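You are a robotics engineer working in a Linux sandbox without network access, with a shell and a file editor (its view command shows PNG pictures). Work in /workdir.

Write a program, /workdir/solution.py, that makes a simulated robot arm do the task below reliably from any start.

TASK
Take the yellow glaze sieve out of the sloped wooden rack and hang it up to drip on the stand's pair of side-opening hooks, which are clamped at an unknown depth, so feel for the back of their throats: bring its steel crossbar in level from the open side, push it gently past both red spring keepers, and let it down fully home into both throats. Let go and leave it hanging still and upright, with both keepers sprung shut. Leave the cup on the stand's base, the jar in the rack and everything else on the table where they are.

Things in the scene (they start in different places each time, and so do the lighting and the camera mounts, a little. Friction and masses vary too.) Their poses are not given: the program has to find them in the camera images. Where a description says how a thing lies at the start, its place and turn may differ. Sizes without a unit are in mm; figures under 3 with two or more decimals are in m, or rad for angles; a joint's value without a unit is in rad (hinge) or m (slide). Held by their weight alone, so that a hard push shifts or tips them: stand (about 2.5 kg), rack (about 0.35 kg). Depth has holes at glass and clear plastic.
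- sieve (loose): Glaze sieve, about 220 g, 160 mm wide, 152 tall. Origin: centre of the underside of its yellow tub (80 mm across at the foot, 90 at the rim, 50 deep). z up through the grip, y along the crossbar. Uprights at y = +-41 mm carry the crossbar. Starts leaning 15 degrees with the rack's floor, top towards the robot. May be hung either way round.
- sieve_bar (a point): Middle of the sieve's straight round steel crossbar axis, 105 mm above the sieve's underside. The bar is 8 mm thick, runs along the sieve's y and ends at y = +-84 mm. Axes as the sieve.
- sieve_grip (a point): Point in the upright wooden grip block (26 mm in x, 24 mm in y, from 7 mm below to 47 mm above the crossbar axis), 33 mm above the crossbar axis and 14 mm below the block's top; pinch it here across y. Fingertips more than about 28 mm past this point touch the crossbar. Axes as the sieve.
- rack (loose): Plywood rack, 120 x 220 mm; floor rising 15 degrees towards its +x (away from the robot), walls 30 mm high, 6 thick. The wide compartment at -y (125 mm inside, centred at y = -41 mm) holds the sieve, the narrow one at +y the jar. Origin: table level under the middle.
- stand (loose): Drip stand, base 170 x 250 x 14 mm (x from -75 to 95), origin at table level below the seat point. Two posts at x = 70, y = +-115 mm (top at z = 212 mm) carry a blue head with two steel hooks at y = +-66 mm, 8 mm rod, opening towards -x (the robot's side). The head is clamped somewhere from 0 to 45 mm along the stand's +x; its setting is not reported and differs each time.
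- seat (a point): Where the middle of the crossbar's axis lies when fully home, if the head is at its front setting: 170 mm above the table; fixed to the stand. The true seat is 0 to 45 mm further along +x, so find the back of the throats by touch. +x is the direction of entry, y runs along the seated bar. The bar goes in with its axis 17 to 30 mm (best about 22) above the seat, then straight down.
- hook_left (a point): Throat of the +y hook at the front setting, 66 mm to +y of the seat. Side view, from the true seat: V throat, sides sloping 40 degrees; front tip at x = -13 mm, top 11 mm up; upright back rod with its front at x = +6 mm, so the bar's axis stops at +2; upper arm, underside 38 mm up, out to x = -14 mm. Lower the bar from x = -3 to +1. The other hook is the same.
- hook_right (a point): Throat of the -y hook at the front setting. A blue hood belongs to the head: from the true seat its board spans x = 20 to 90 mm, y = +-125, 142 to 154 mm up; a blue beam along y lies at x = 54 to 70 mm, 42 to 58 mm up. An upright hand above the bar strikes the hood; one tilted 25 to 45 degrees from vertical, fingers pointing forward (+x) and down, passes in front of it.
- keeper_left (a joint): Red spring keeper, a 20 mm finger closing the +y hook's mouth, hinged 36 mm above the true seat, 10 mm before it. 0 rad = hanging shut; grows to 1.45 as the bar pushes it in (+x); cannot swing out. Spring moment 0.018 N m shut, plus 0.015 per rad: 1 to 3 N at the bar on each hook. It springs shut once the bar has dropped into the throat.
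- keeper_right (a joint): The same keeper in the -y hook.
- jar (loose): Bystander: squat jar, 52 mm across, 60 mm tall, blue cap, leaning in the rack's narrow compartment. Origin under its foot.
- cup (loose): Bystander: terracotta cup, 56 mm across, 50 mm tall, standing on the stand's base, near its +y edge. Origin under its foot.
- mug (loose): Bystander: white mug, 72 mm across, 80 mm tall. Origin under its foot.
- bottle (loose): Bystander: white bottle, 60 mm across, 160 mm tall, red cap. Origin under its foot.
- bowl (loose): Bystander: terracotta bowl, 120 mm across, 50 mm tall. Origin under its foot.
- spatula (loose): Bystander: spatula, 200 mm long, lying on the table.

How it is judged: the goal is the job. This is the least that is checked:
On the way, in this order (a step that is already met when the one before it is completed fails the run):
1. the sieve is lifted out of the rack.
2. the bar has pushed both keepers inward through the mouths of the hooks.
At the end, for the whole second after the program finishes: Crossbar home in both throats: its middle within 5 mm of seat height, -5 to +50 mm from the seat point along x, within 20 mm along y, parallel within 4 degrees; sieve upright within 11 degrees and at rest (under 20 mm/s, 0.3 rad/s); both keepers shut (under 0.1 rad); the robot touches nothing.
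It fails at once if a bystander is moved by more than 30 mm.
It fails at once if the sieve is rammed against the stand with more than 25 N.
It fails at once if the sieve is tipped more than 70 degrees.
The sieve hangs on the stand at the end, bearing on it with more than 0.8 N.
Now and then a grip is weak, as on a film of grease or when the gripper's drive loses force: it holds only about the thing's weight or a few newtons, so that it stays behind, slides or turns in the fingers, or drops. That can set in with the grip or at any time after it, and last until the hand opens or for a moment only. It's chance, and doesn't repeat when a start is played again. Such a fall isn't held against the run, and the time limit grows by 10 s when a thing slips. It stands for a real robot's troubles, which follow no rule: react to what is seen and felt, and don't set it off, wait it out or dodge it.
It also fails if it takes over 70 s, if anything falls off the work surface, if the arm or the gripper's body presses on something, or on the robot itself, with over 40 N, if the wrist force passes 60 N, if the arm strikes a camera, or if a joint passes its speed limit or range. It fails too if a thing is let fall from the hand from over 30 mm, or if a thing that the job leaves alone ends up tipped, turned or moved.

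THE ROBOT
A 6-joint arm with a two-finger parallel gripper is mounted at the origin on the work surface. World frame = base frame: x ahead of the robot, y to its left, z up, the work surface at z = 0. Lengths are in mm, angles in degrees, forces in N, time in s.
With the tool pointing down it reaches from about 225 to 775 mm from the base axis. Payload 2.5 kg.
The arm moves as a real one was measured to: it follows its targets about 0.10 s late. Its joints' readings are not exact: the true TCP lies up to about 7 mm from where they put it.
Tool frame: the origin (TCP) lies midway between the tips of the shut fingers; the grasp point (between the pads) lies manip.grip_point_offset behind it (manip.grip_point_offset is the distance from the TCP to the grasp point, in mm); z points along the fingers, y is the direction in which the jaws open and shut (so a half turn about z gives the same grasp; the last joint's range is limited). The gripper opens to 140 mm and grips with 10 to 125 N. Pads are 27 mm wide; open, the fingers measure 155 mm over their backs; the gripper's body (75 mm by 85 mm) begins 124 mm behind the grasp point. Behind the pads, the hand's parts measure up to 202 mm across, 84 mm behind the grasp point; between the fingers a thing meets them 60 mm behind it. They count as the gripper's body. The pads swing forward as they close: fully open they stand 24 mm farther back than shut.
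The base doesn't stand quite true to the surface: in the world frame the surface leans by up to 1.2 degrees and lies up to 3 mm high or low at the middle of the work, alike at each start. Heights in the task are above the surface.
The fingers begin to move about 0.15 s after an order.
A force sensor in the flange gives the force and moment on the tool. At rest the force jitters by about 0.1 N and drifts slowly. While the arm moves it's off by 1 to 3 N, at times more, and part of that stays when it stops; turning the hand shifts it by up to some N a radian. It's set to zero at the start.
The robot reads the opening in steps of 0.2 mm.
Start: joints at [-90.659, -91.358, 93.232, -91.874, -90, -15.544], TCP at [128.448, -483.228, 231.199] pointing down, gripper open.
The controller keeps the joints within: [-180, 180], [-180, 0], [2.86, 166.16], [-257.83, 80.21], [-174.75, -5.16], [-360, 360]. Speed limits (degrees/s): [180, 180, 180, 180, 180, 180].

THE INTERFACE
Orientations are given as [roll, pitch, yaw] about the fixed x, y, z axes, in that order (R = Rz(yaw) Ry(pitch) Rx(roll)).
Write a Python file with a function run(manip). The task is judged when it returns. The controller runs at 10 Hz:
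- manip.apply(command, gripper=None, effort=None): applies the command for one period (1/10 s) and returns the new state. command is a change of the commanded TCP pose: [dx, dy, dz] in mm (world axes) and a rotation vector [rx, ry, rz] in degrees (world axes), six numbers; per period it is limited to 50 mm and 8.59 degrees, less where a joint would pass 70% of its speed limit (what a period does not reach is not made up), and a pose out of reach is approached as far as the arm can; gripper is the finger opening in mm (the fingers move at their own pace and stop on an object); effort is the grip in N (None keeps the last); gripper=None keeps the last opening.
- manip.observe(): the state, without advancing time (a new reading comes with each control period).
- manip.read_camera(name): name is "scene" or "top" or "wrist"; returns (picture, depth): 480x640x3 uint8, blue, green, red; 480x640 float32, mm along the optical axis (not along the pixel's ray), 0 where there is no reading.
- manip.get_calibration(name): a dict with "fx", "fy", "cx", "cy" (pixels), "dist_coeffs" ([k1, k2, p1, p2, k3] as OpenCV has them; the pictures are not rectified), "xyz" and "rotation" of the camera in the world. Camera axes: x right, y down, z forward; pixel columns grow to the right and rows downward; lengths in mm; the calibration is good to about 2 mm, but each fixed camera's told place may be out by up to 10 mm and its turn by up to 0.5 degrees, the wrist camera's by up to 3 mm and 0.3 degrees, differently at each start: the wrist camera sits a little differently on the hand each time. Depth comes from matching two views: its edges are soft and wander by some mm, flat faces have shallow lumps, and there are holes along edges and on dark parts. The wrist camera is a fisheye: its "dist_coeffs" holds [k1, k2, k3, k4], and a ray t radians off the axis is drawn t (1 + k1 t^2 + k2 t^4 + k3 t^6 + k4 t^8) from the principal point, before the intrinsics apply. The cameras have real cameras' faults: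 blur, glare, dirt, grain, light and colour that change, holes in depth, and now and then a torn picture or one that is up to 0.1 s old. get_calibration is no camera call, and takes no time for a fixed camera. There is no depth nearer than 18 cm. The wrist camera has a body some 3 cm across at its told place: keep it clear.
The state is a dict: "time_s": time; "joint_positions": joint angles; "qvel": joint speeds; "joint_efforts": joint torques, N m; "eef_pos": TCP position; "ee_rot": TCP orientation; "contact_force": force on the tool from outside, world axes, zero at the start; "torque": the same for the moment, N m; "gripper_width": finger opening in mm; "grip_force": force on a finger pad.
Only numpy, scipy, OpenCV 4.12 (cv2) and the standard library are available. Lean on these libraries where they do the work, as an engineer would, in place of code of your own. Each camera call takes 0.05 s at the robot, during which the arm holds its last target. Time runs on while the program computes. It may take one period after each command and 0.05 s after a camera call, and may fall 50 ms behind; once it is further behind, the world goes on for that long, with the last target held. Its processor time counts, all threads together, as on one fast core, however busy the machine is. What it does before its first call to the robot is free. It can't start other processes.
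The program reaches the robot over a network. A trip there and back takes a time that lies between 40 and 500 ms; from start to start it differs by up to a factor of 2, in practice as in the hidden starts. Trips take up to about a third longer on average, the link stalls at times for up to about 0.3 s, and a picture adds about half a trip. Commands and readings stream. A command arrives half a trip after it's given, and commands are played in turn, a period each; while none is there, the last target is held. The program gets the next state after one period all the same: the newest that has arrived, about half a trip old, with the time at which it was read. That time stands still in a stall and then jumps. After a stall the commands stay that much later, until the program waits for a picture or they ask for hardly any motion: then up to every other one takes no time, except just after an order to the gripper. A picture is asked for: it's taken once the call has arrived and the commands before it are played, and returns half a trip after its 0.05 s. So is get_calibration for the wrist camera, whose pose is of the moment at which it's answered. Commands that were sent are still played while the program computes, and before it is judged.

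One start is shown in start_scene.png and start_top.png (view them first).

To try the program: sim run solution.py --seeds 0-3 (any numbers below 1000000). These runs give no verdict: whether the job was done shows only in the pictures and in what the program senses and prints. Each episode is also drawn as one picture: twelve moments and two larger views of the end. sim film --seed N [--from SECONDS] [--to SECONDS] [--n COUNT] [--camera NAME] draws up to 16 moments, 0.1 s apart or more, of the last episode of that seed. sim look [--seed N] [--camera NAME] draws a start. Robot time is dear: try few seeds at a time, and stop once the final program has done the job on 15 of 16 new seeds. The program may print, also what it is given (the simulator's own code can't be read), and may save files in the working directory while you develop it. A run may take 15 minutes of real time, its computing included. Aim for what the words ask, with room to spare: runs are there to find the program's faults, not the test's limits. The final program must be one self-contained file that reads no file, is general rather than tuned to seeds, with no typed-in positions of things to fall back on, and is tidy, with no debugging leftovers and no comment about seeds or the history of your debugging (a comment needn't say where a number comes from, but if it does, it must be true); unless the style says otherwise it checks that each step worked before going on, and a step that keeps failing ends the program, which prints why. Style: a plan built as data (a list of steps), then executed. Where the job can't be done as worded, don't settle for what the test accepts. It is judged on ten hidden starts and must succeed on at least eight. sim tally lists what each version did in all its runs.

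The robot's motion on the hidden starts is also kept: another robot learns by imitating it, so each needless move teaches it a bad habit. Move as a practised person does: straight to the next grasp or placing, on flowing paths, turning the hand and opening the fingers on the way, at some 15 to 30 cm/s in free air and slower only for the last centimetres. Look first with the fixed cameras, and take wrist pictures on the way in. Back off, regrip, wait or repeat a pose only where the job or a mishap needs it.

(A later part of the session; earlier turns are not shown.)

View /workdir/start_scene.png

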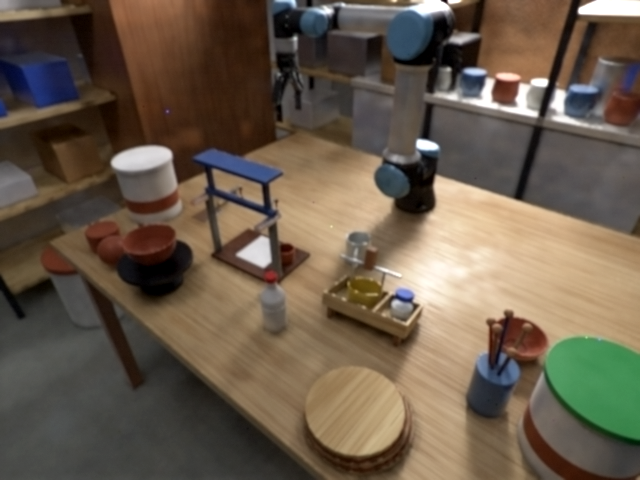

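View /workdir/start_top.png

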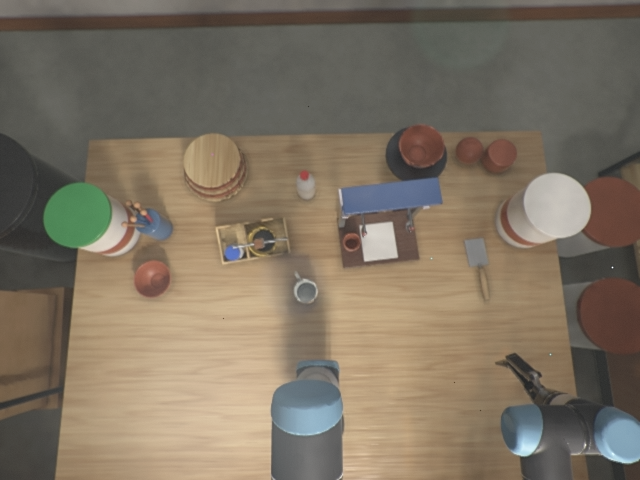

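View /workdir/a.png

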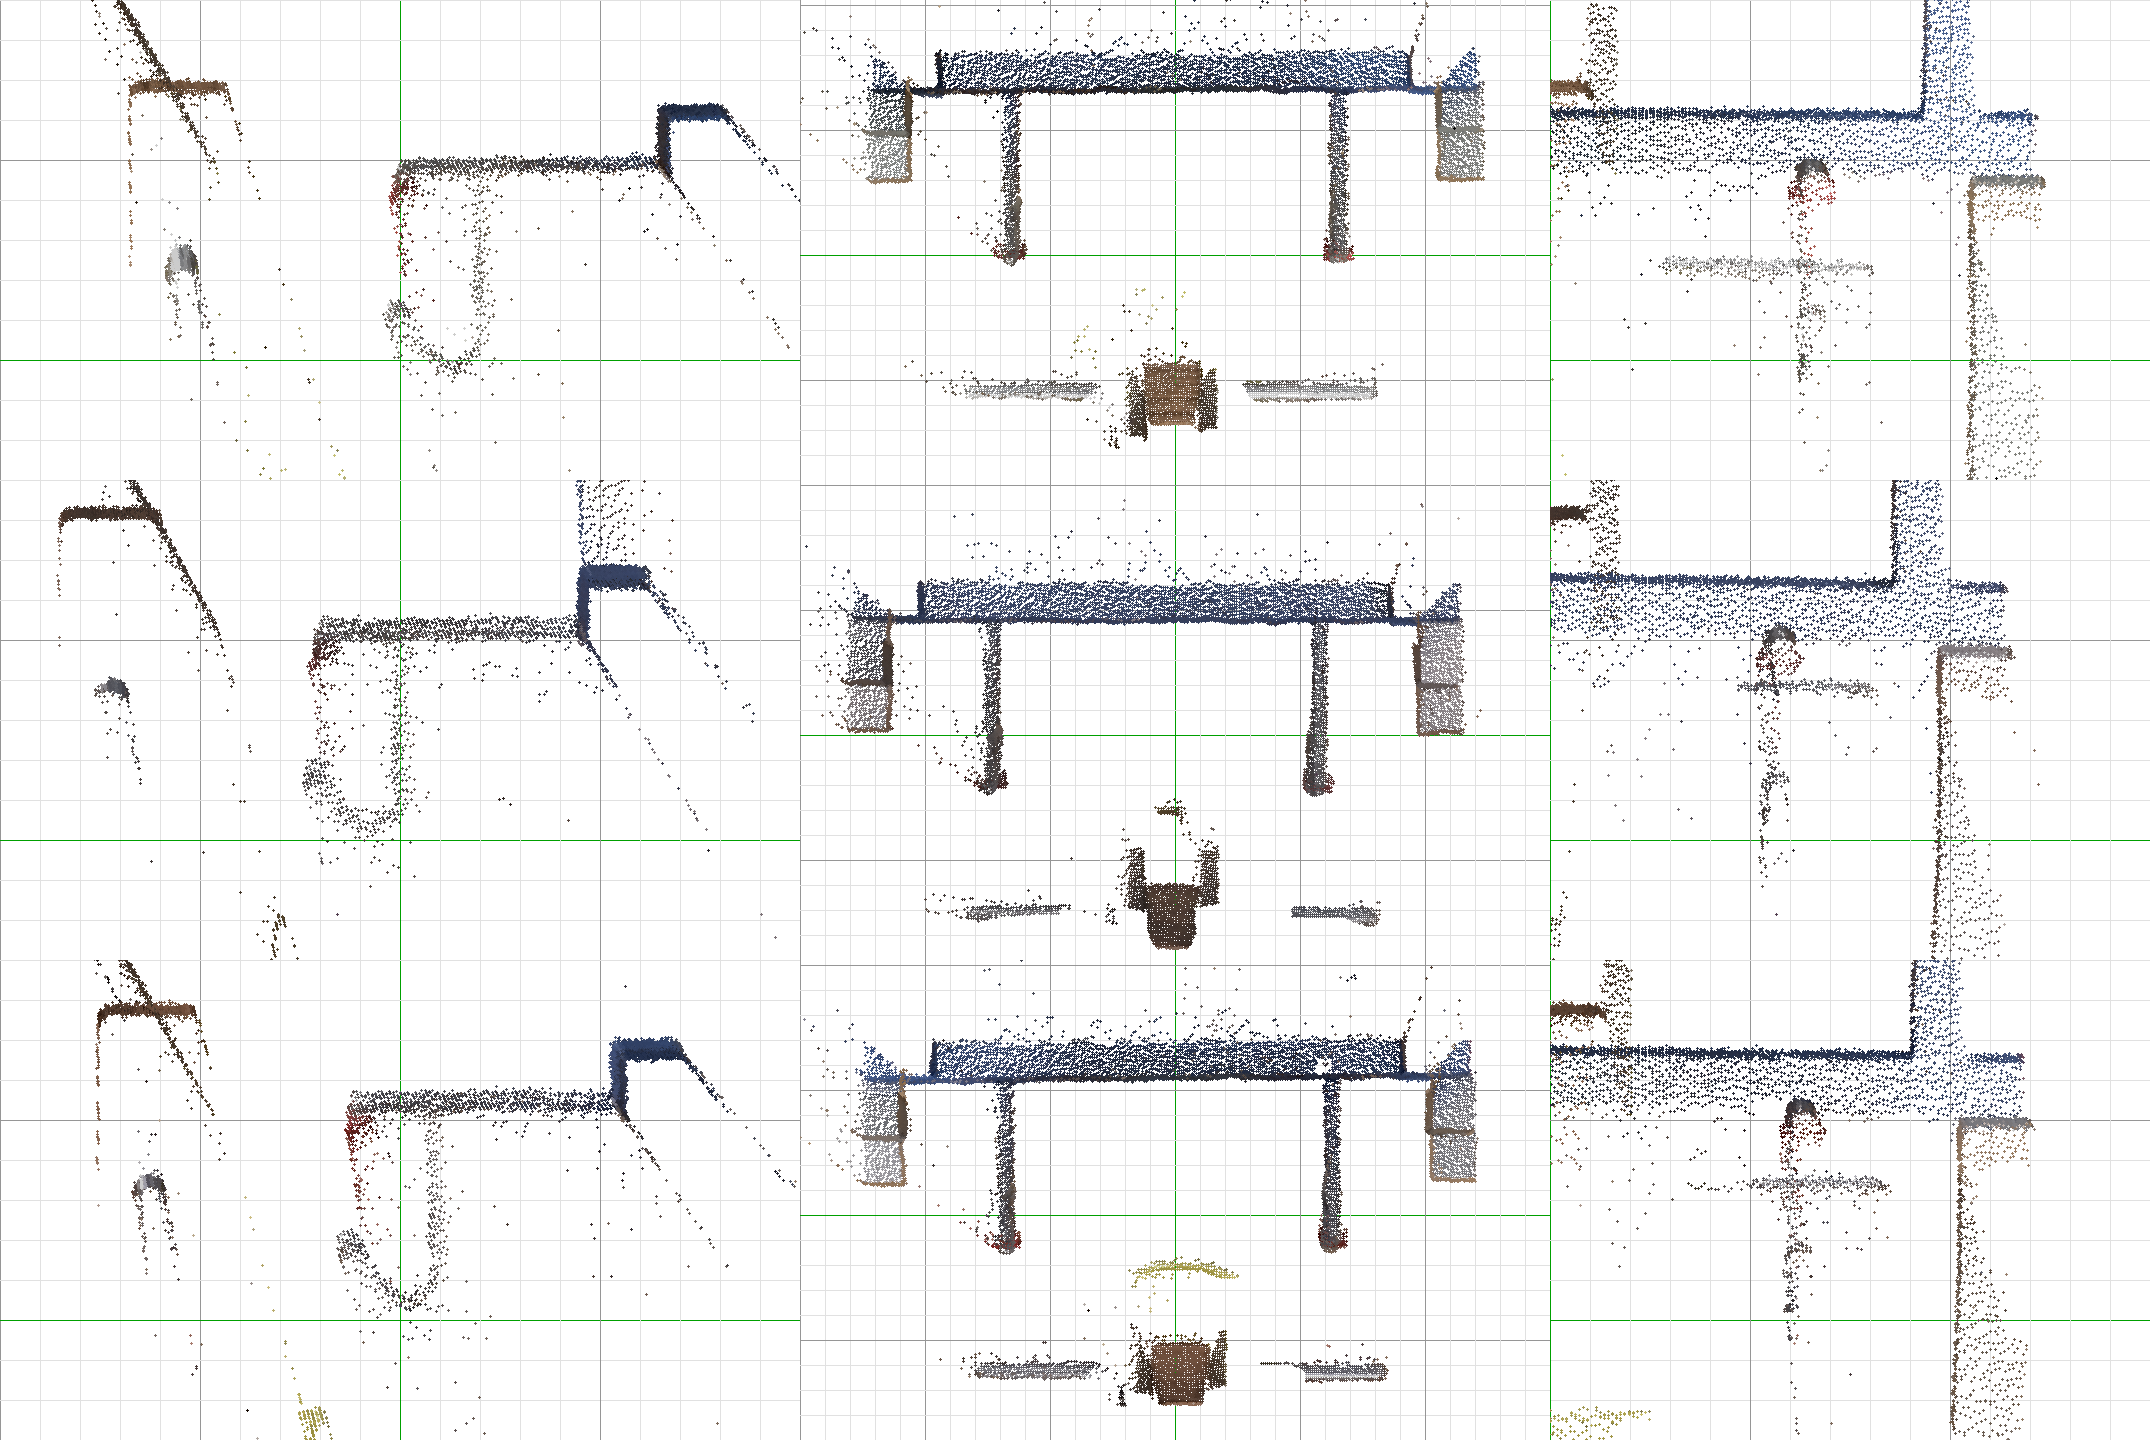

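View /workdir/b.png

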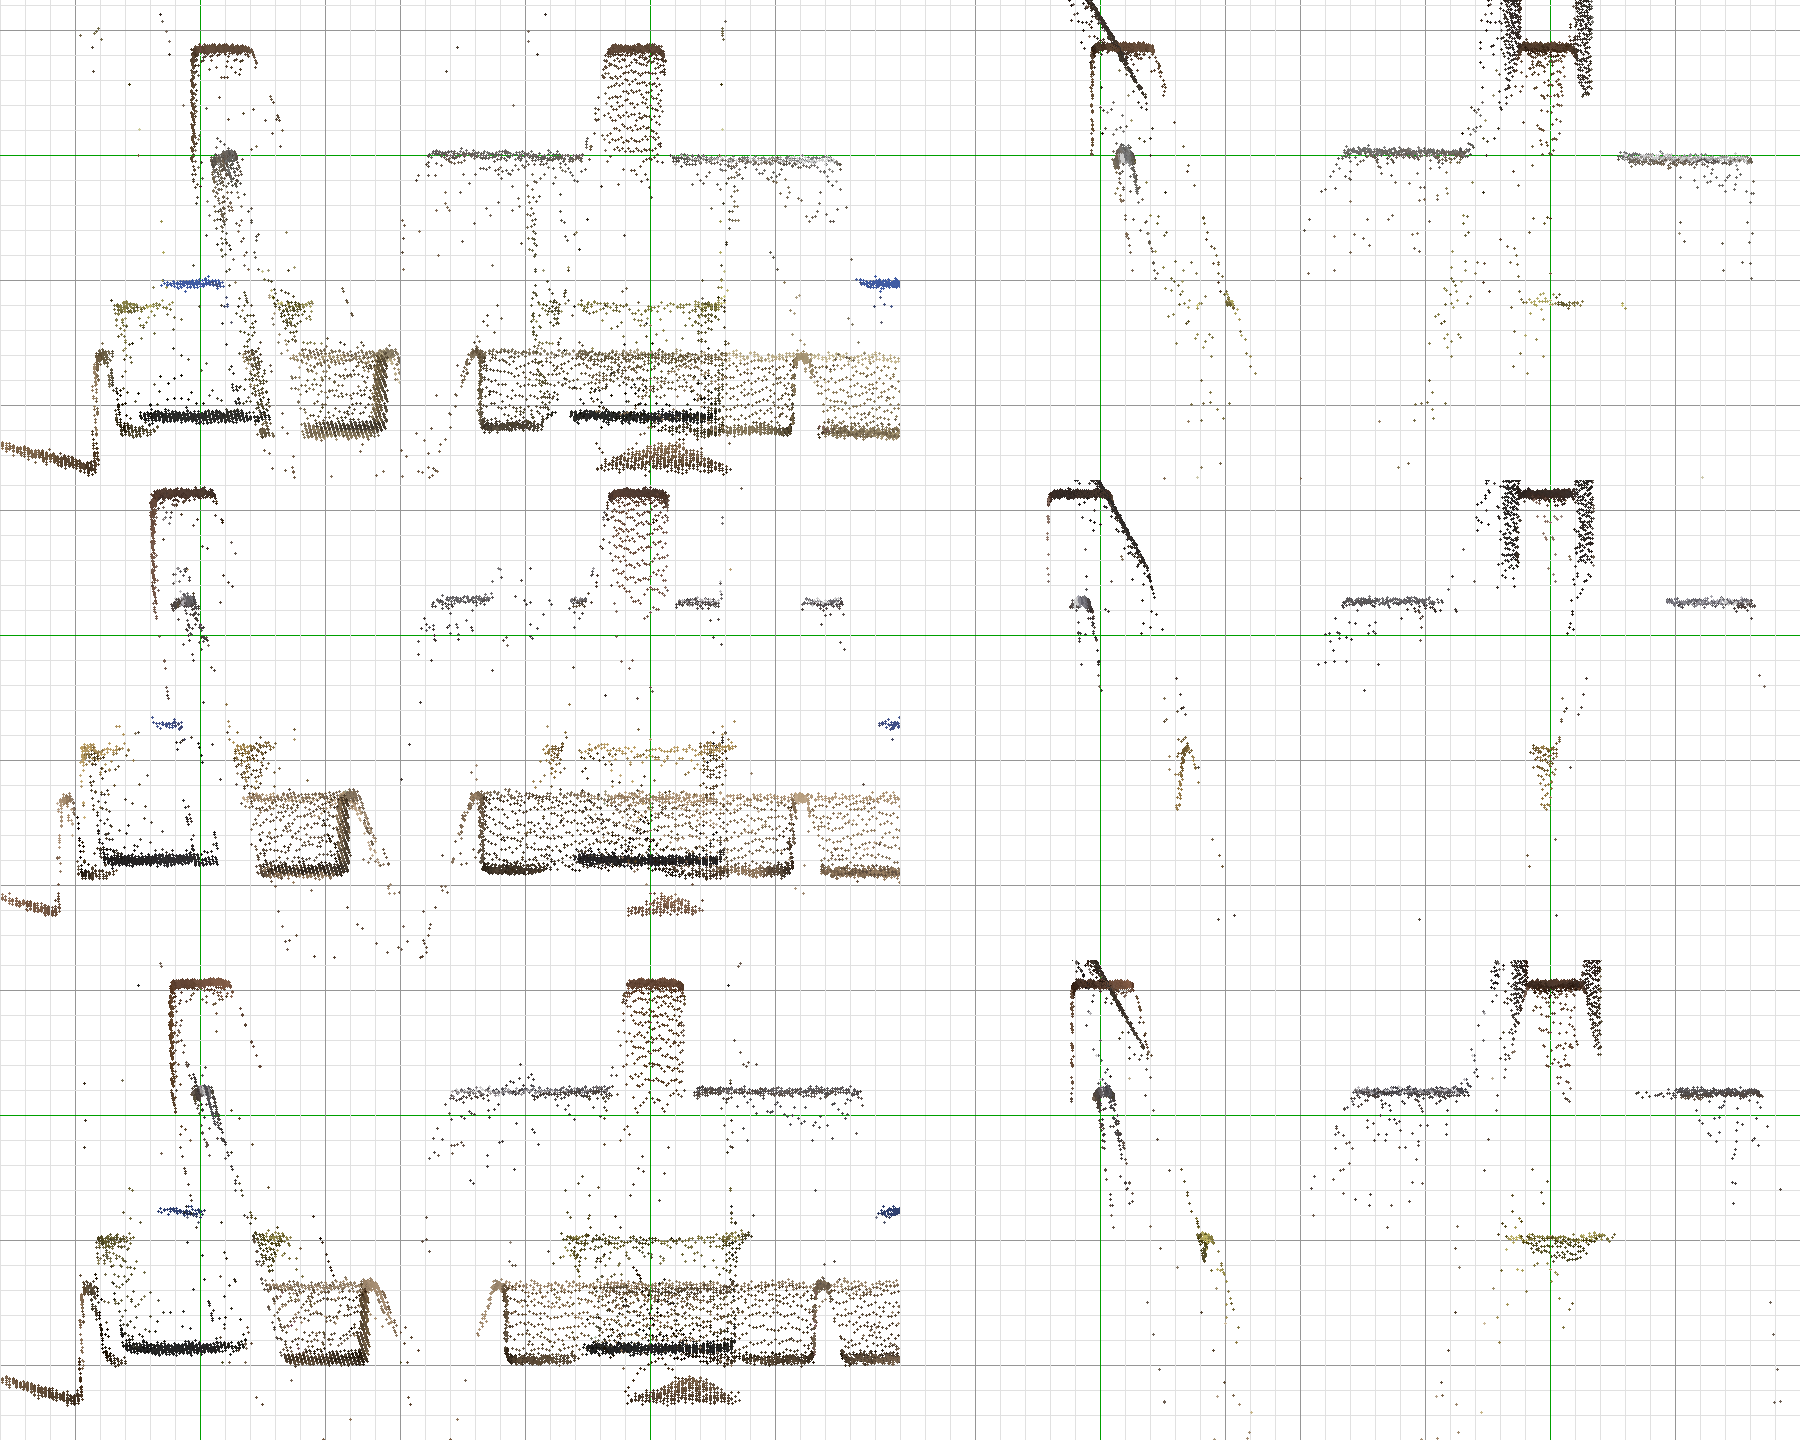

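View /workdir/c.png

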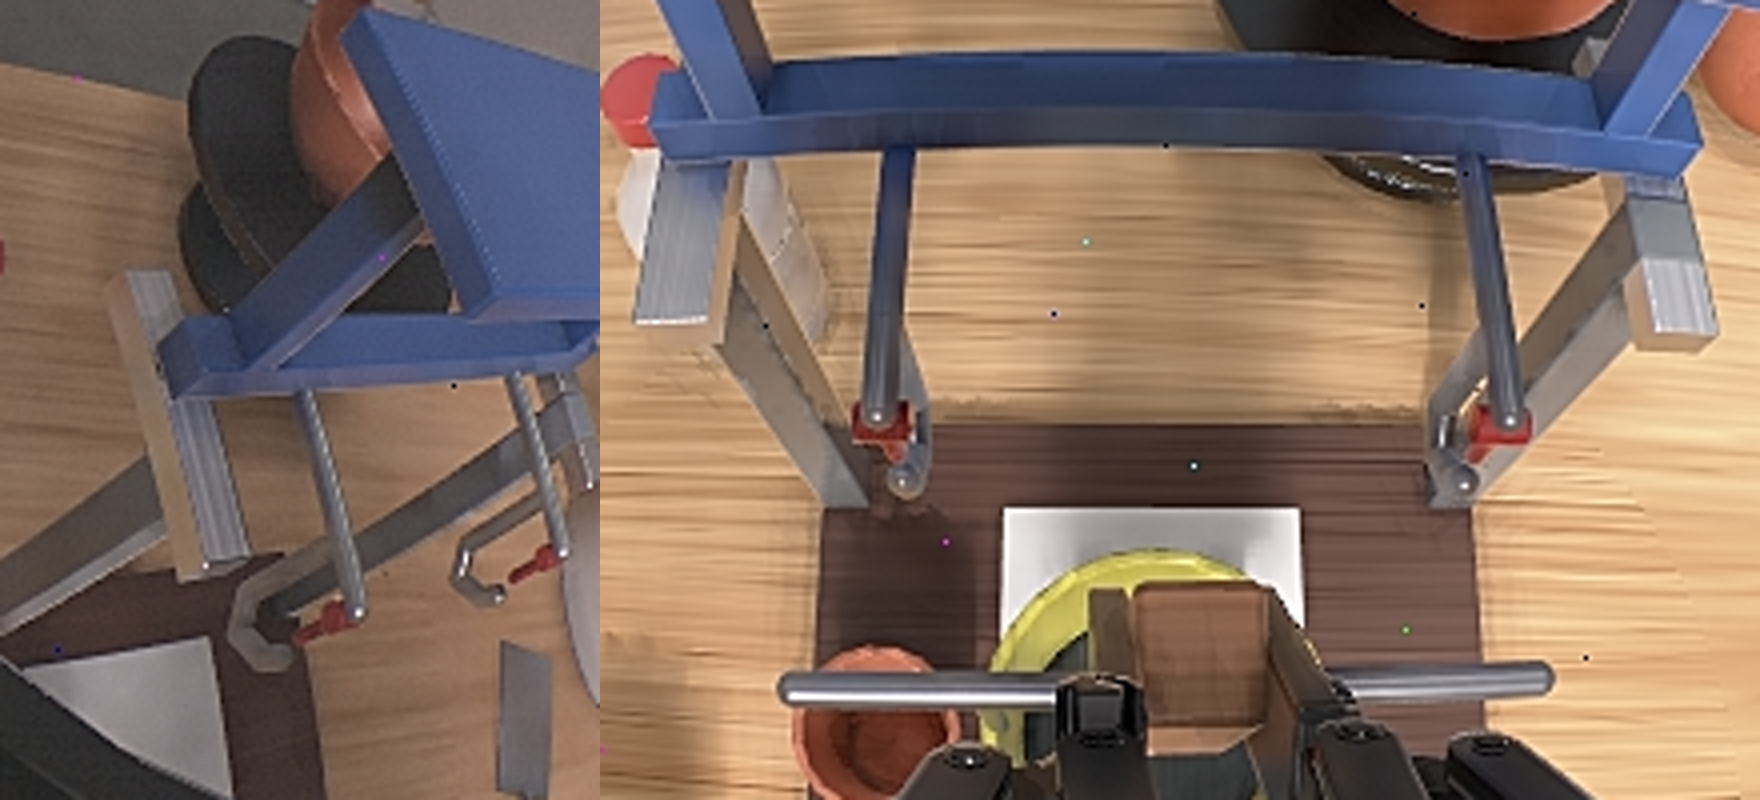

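```bash
cd /workdir; cat > part1.py <<'E'
"""Take the glaze sieve out of its rack and hang it on the drip stand's hooks.

The sieve and the stand's head are found by fitting models of their surfaces to depth
pictures: roughly with a fixed camera, closely with the wrist camera on the way in. The
back and the bottom of the throats are found by touch. The job is the list PLAN at the end.

Lengths are in mm, forces in N, angles in degrees; poses are 4x4 matrices. The sieve's frame
has its origin in the middle of the crossbar, the head's frame at the true seat.
"""
from collections import Counter, namedtuple
from itertools import product

import cv2
import numpy as np
from scipy.ndimage import gaussian_filter1d
from scipy.spatial import cKDTree
from scipy.spatial.transform import Rotation, Slerp

PERIOD = 0.1

# The things.
RACK_LEAN = 15.0
BLOCK_TOP = 47.0            # above the bar
SIEVE_FOOT = 105.0          # below the bar
HOOD_TOP = np.array([55.0, 0.0, 154.0])   # middle of its upper face, from the seat
SEAT_HEIGHT = 170.0
BACK_STOP = 2.0             # x of the bar when it touches the back rods

# The way they are handled.
GRIP_HEIGHT = 33.0          # of the grasp point above the bar
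HAND_TILT = 32.0            # from the sieve's upright
OPENING = 56.0
GRIP_FORCE = 60.0
VIEW_DISTANCE = 70.0        # back from the grasp, along the fingers
ENTRY_HEIGHT = 23.0         # of the bar above the seat
ENTRY_DISTANCE = 48.0       # of the bar before the seat
FREE_SPEED = 280.0
CARRY_SPEED = 230.0
ACCELERATION = 600.0


class StepFailed(Exception):
    """A step's check did not hold; the message says why."""


# ---------------------------------------------------------------- poses

def pose(xyz=(0, 0, 0), rpy=(0, 0, 0)):
    matrix = np.eye(4)
    matrix[:3, :3] = Rotation.from_euler("xyz", rpy, degrees=True).as_matrix()
    matrix[:3, 3] = xyz
    return matrix


def relative(frame, other):
    """The pose `other` as seen from `frame`."""
    return np.linalg.solve(frame, other)


def to_local(frame, points):
    return (points - frame[:3, 3]) @ frame[:3, :3]


def to_world(frame, points):
    return np.asarray(points) @ frame[:3, :3].T + frame[:3, 3]


def turn(start, end):
    """The rotation vector, in world axes, that leads from one pose to the other."""
    return Rotation.from_matrix(end[:3, :3] @ start[:3, :3].T).as_rotvec(degrees=True)


def lean(frame):
    """The angle between a frame's z axis and its parent's."""
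    return np.degrees(np.arccos(np.clip(frame[2, 2], -1, 1)))


def shifted(frames, shifts):
    """Every one of the frames moved by every one of the shifts."""
    result = np.repeat(np.reshape(frames, (-1, 1, 4, 4)), len(shifts), axis=1)
    result[:, :, :3, 3] += shifts
    return result.reshape(-1, 4, 4)


def cube(reach, step):
    return np.array(list(product(np.arange(-reach, reach + step / 2, step), repeat=3)))


def thinned(points, cell):
    return points[np.unique(np.floor(points / cell) @ [1, 1e4, 1e8], return_index=True)[1]]


# ---------------------------------------------------------------- surface models
# A surface is an array of rows [x, y, z, normal].

def ticks(low, high, spacing=2.0):
    count = max(1, round(abs(high - low) / spacing))
    return low + (np.arange(count) + 0.5) * (high - low) / count


def box(low, high):
    faces = []
    for axis, (side, corner) in product(range(3), ((-1, low), (1, high))):
        lines = [[corner[k]] if k == axis else ticks(low[k], high[k]) for k in range(3)]
        faces += [(*point, *(side * np.eye(3)[axis])) for point in product(*lines)]
    return np.array(faces)


def tube(start, end, radius, end_radius=None, facing=1):
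    start, end = np.array(start, float), np.array(end, float)
    length = np.linalg.norm(end - start)
    across = np.linalg.svd((end - start)[None])[2][1:]
    angles = ticks(0, 2 * np.pi, min(0.35, 2.5 / radius))
    outward = np.c_[np.cos(angles), np.sin(angles)] @ across
    flare = 0 if end_radius is None else end_radius - radius
    return np.vstack([np.c_[start + t * (end - start) + (radius + t * flare) * outward, facing * outward]
                      for t in ticks(0, length) / length])


def ring(height, inner, outer, facing):
    return np.array([(x, y, height, 0, 0, facing) for x, y in product(ticks(-outer, outer), repeat=2)
                     if inner <= np.hypot(x, y) <= outer])


class Model:
    """A thing's whole surface, for fitting, and a few probes on each part, for searching."""

    def __init__(self, *parts):
        chooser = np.random.default_rng(0)
        self.surface = np.vstack([surface for surface, _ in parts])
        self.probes = np.vstack([chooser.choice(surface, count, replace=False) for surface, count in parts])


SIEVE = Model(
    (box((-13, -12, -7), (13, 12, BLOCK_TOP)), 50),
    (ring(BLOCK_TOP, 0, 11, 1), 12),
    (tube((0, -82, 0), (0, -12, 0), 4), 36),
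    (tube((0, 12, 0), (0, 82, 0), 4), 36),
    (tube((0, 0, -SIEVE_FOOT), (0, 0, -55), 40, 45), 36),
    (tube((0, 0, -100), (0, 0, -55), 37, 41.5, facing=-1), 24),
    (ring(-55, 41.5, 45, 1), 12),
    (ring(-100, 0, 37, 1), 16),
    (ring(-SIEVE_FOOT, 0, 40, -1), 12))

HEAD = Model(
    (box((20, -125, 142), (90, 125, 154)), 40),
    (box((54, -122, 42), (70, 122, 58)), 100),
    *[(tube((-11, y, 42), (54, y, 42), 4), 50) for y in (-66, 66)],
    *[(tube((10, y, 2), (10, y, 38), 4), 0) for y in (-66, 66)])


# ---------------------------------------------------------------- seeing

class Lens:
    """Maps between a camera's pixels and its rays."""

    def __init__(self, calibration):
        self.focal = np.array([calibration["fx"], calibration["fy"]])
        self.centre = np.array([calibration["cx"], calibration["cy"]])
        matrix = np.diag([*self.focal, 1.0])
        distortion = np.asarray(calibration["dist_coeffs"], float)
        project = cv2.fisheye.projectPoints if len(distortion) == 4 else cv2.projectPoints
        # Radial distortion as a table: tangent of the ray's angle against radius in the picture.
        self.tangents = np.tan(np.linspace(1e-4, 1.3 if len(distortion) == 4 else 0.9, 64))
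        spoke = np.c_[self.tangents, np.zeros(64), np.ones(64)][:, None]
        radii = project(spoke, np.zeros(3), np.zeros(3), matrix, distortion)[0][:, 0, 0] / self.focal[0]
        self.shrink = radii / self.tangents
        flat = (np.dstack(np.meshgrid(np.arange(640), np.arange(480))) - self.centre) / self.focal
        flat /= np.interp(np.hypot(flat[..., 0], flat[..., 1]), radii, self.shrink)[..., None]
        self.rays = np.dstack([flat, np.ones((480, 640))])

    def pixels(self, points):
        """Rows, columns and whether they lie in the picture, of points in camera axes."""
        flat = points[..., :2] / np.maximum(points[..., 2:], 1.0)
        shrink = np.interp(np.hypot(flat[..., 0], flat[..., 1]), self.tangents, self.shrink)
        column, row = np.moveaxis(np.rint(flat * shrink[..., None] * self.focal + self.centre).astype(int), -1, 0)
        inside = (column >= 0) & (column < 640) & (row >= 0) & (row < 480)
        return row * inside, column * inside, inside


class View:
    """One colour and depth picture, placed in the world."""

    def __init__(self, lens, camera, picture, depth):
        self.lens, self.camera, self.picture, self.depth = lens, camera, picture, depth
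        self.valid = depth > 0
        self.cloud = to_world(camera, lens.rays * depth[..., None])
        self.points = self.cloud[self.valid]

    def agreement(self, model, frames, tolerance):
        """For each frame: the share of the probes that is seen, less the share seen through."""
        frames = np.linalg.inv(self.camera) @ np.reshape(frames, (-1, 4, 4))
        axes = frames[:, :3, :3].transpose(0, 2, 1)
        points = model.probes[:, :3] @ axes + frames[:, None, :3, 3]
        facing = np.einsum("fpk,fpk->fp", model.probes[:, 3:] @ axes, points) < -0.35 * points[..., 2]
        row, column, inside = self.lens.pixels(points)
        depth = self.depth[row, column]
        judged = facing & inside & (depth > 0)
        gap = depth - points[..., 2]
        votes = (judged & (abs(gap) < tolerance)).sum(1) - (judged & (gap > 2 * tolerance)).sum(1)
        return votes / np.maximum(judged.sum(1), 0.5 * facing.sum(1) + 1)

    def refine(self, model, frame, gates, stiffness):
        """Point-to-plane ICP. Stiffness holds the frame's roll, pitch and yaw near the guess."""
        surface = model.surface
        sight = to_local(frame, self.camera[:3, 3]) - surface[:, :3]
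        surface = surface[np.einsum("pk,pk->p", sight, surface[:, 3:]) > 0]
        tree = cKDTree(surface[:, :3])
        placed = to_world(frame, surface[:, :3])
        points = self.points
        for axis in (2, 1, 0):
            points = points[(points[:, axis] > placed[:, axis].min() - 15)
                            & (points[:, axis] < placed[:, axis].max() + 15)]
        points = points[::1 + len(points) // 6000]
        points = points[np.isfinite(tree.query(to_local(frame, points), distance_upper_bound=gates[0] + 4)[0])]
        guess, prior = frame, np.diag([1.0, 1.0, 1.0, *stiffness])
        for gate in gates:
            local = to_local(frame, points)
            distance, index = tree.query(local, distance_upper_bound=gate)
            near = np.isfinite(distance)
            local, match = local[near], surface[index[near]]
            error = np.einsum("pk,pk->p", local - match[:, :3], match[:, 3:])
            slope = np.c_[match[:, 3:], np.cross(match[:, :3], match[:, 3:])]
            weighted = slope.T * (1 - (distance[near] / gate) ** 2) ** 2
            strayed = np.r_[0, 0, 0, np.radians(turn(guess, frame)) @ frame[:3, :3]]
            change = np.linalg.solve(weighted @ slope + prior, weighted @ error - prior @ strayed)
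            frame = frame @ pose(change[:3], np.degrees(change[3:]))
        return frame

    def locate(self, model, guesses, stiffness=(1e3, 1e3, 1e3), tries=1):
        """Fit the model, starting from the best of the guesses. Returns the pose and its agreement."""
        grain = max(3.0, np.linalg.norm(guesses[0, :3, 3] - self.camera[:3, 3]) / 130)
        scores = np.concatenate([self.agreement(model, batch, grain + 3)
                                 for batch in np.array_split(guesses, 1 + len(guesses) // 200)])
        gates = grain + np.array([6, 5, 4, 3, 2, 1, 0, 0])
        fits = [self.refine(model, guesses[k], gates, stiffness) for k in np.argsort(-scores)[:tries]]
        scores = self.agreement(model, fits, grain + 1)
        return fits[np.argmax(scores)], scores.max()


def find_table(view):
    """The work surface as a frame with its z axis upright on it."""
    points = view.points[::23]
    points = points[(abs(points[:, 2]) < 35) & (np.hypot(points[:, 0], points[:, 1]) < 850)]
    if len(points) < 300:
        raise StepFailed("the table is not in the picture")
    design, flat = np.c_[points[:, :2], np.ones(len(points))], slice(None)
    for gate in (12, 6, 4, 4):
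        plane = np.linalg.lstsq(design[flat], points[flat, 2], rcond=None)[0]
        flat = abs(design @ plane - points[:, 2]) < gate
    return pose((0, 0, plane[2]), np.degrees([plane[1], -plane[0], 0]))


def find_head(view, table):
    """The head's pose from its hood, the only board of that size at that height."""
    cloud = to_local(table, view.cloud)
    level = SEAT_HEIGHT + HOOD_TOP[2]
    band = (view.valid & (abs(cloud[..., 2] - level) < 8)).astype(np.uint8)
    count, labels, stats, _ = cv2.connectedComponentsWithStats(band)
    for label in range(1, count):
        if stats[label, cv2.CC_STAT_AREA] < 300:
            continue
        board = cloud[labels == label][:, :2]
        variances, axes = np.linalg.eigh(np.cov(board.T))
        if np.all(abs(np.sqrt(12 * variances) - (70, 250)) < (15, 30)):
            ahead = axes[:, 0] * np.sign(axes[:, 0] @ board.mean(0))
            yaw = np.degrees(np.arctan2(ahead[1], ahead[0]))
            return table @ pose((*board.mean(0), level), (0, 0, yaw)) @ pose(-HOOD_TOP)
    raise StepFailed("the stand's hood is not to be seen")


def find_racked_sieve(view, table):
    """Try every point at a fitting height as the top of the leaning sieve's grip block."""
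    points = to_local(table, view.points)
    tops = points[(abs(points[:, 2] - 174) < 8) & (np.hypot(points[:, 0], points[:, 1]) < 775)]
    if len(tops):
        attitudes = [pose(rpy=(0, -RACK_LEAN, yaw)) @ pose((0, 0, -BLOCK_TOP)) for yaw in range(-42, 43, 6)]
        sieve, score = view.locate(SIEVE, table @ shifted(attitudes, thinned(tops, 7)), (1e8, 1e8, 1e3), tries=3)
        if score > 0.3:
            return sieve
    raise StepFailed("the sieve is not to be seen in the rack")
E
cat > t1.py <<'E'
from part1 import *
import pickle,glob,time
np.set_printoptions(precision=2,suppress=True,linewidth=160)
def V(e): return View(Lens(e[1]),pose(e[1]['xyz'],e[1]['rotation']),*e[0])
def S(T): return np.r_[T[:3,3],Rotation.from_matrix(T[:3,:3]).as_euler('xyz',degrees=True)]
for f in sorted(glob.glob('data/[pq]*.pkl')):
    d=pickle.load(open(f,'rb'));print(f)
    for n in ('scene','top'):
        if n not in d: continue
        t=time.process_time();v=V(d[n]);tb=find_table(v)
        try:
            h=find_head(v,tb);s=find_racked_sieve(v,tb)
            print(' ',n,S(h),S(s),v.agreement(SIEVE,s,10),round(time.process_time()-t,2))
        except StepFailed as e: print(n,e)
    if 'pre' in d:
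        for n in('pre','pre2'):
            v=V(d[n]);t=time.process_time();s2,sc=v.locate(SIEVE,shifted(s,cube(20,5)));print(' ',n,S(s2),sc,time.process_time()-t)
        tcp=lambda n:pose(d[n][2]['eef_pos'],d[n][2]['ee_rot'])
        held=relative(tcp('grip'),s2);print('  held',S(held))
        for n in('lift','entry','entry2'):
            v=V(d[n]);s3,sc=v.locate(SIEVE,shifted(tcp(n)@held,cube(10,5)));print(' ',n,S(relative(tcp(n),s3)),sc)
        print('  pred',S(h)[:3]+s2[:3,3]-s[:3,3])
        for n in('entry','entry2'):
            v=V(d[n]);t=time.process_time();h2,sc=v.locate(HEAD,shifted(h,cube(20,5)));print(' ',n,'head',S(h2),sc,time.process_time()-t)
E
OMP_NUM_THREADS=1 OPENBLAS_NUM_THREADS=1 python3 t1.py
```

```text
data/p0.pkl
  scene [ 615.38 -267.    164.89   -0.67    0.07    9.65] [563.77 260.71 116.29  -0.21 -15.06  -1.74] [0.65] 0.41
top the sieve is not to be seen in the rack
data/p1.pkl
  scene [ 590.22 -199.58  168.75   -1.08   -0.08    2.63] [502.67 208.43 116.24  -0.63 -15.16  -1.58] [0.53] 0.33
top the sieve is not to be seen in the rack
data/p2.pkl
  scene [592.86 279.71 169.24  -0.59   0.25 -11.05] [-651.29  -99.47  153.04   -4.29  -14.15    2.8 ] [0.09] 0.31
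top the sieve is not to be seen in the rack
data/p3.pkl
  scene [538.35 197.4  158.16  -0.45  -0.04  -9.27] [ 564.6  -250.07  114.47   -1.02  -14.99   -3.75] [0.48] 0.3
top the sieve is not to be seen in the rack
data/q0.pkl
top the sieve is not to be seen in the rack
  pre [ 534.88 -244.9    94.98   -1.87  -17.24   -4.41] -0.391304347826087 0.031194013999999992
  pre2 [ 537.32 -246.08   96.15   -2.13  -17.32   -3.57] -0.5471698113207547 0.026624850999999783
  held [-12.39  46.71  66.07 177.89 -27.66  -0.05]
  lift [-19.81  46.47  60.26 179.65 -27.24  -2.65] -0.37037037037037035
  entry [-26.38  39.48  70.15 176.62 -28.63  -0.47] -0.2857142857142857
  entry2 [-21.79  42.28  59.86 179.44 -29.38  -1.98] -0.28846153846153844
  pred [476.96 200.07 147.84]
  entry head [517.08 195.79 167.38  -0.47  -0.72 -11.35] 0.9342105263157895 0.04643560599999974
  entry2 head [517.19 195.96 167.43  -0.52  -0.63 -11.36] 0.9090909090909091 0.047281017000000425
data/q1.pkl
top the sieve is not to be seen in the rack
  pre [ 599.98 -234.86  118.92    1.28    0.     -3.55] -0.3888888888888889 0.029460912999999866
  pre2 [ 570.96 -262.35  118.05    0.28   -0.59   -3.84] -0.6181818181818182 0.029941291000000092
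  held [-86.82 402.98 -51.77 169.91 -43.47  14.76]
  lift [-85.33 402.8  -66.38 169.88 -43.07  14.67] -0.9583333333333334
  entry [-101.29  411.95  -48.58  169.91  -43.47   14.76] -1.0
  entry2 [-101.29  411.95  -48.58  169.91  -43.47   14.76] -1.0
  pred [ 598.39 -179.64  173.27]
  entry head [ 585.09 -174.7   175.8    -1.27   -0.63    5.82] 0.8333333333333334 0.05107875900000014
  entry2 head [ 585.17 -174.45  175.78   -1.24   -0.66    5.85] 0.8513513513513513 0.043778284000000056
data/q2.pkl
top the sieve is not to be seen in the rack
  pre [ 570.63 -234.02  115.85    0.68   -0.48   -3.79] -0.6638655462184874 0.03167438499999964
  pre2 [ 570.92 -258.32  115.4     1.97   -0.41   -3.62] -0.6666666666666666 0.03210761600000023
  held [ 108.13  368.79  144.56 -166.73  -43.45  -16.11]
  lift [ 124.45  377.63  131.09 -166.5   -42.54  -15.81] -0.9629629629629629
  entry [  90.95  372.8   158.29 -166.97  -49.62  -18.23] -0.743801652892562
  entry2 [  89.14  370.93  159.04 -173.58  -30.46  -13.29] -0.6132075471698113
  pred [ 598.14 -215.79  167.47]
  entry head [ 593.35 -209.69  174.09   -1.09   -0.5     1.48] 0.922077922077922 0.05109751900000026
  entry2 head [ 593.34 -209.25  174.27   -1.1    -0.37    1.45] 0.8421052631578947 0.05119495900000004
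```

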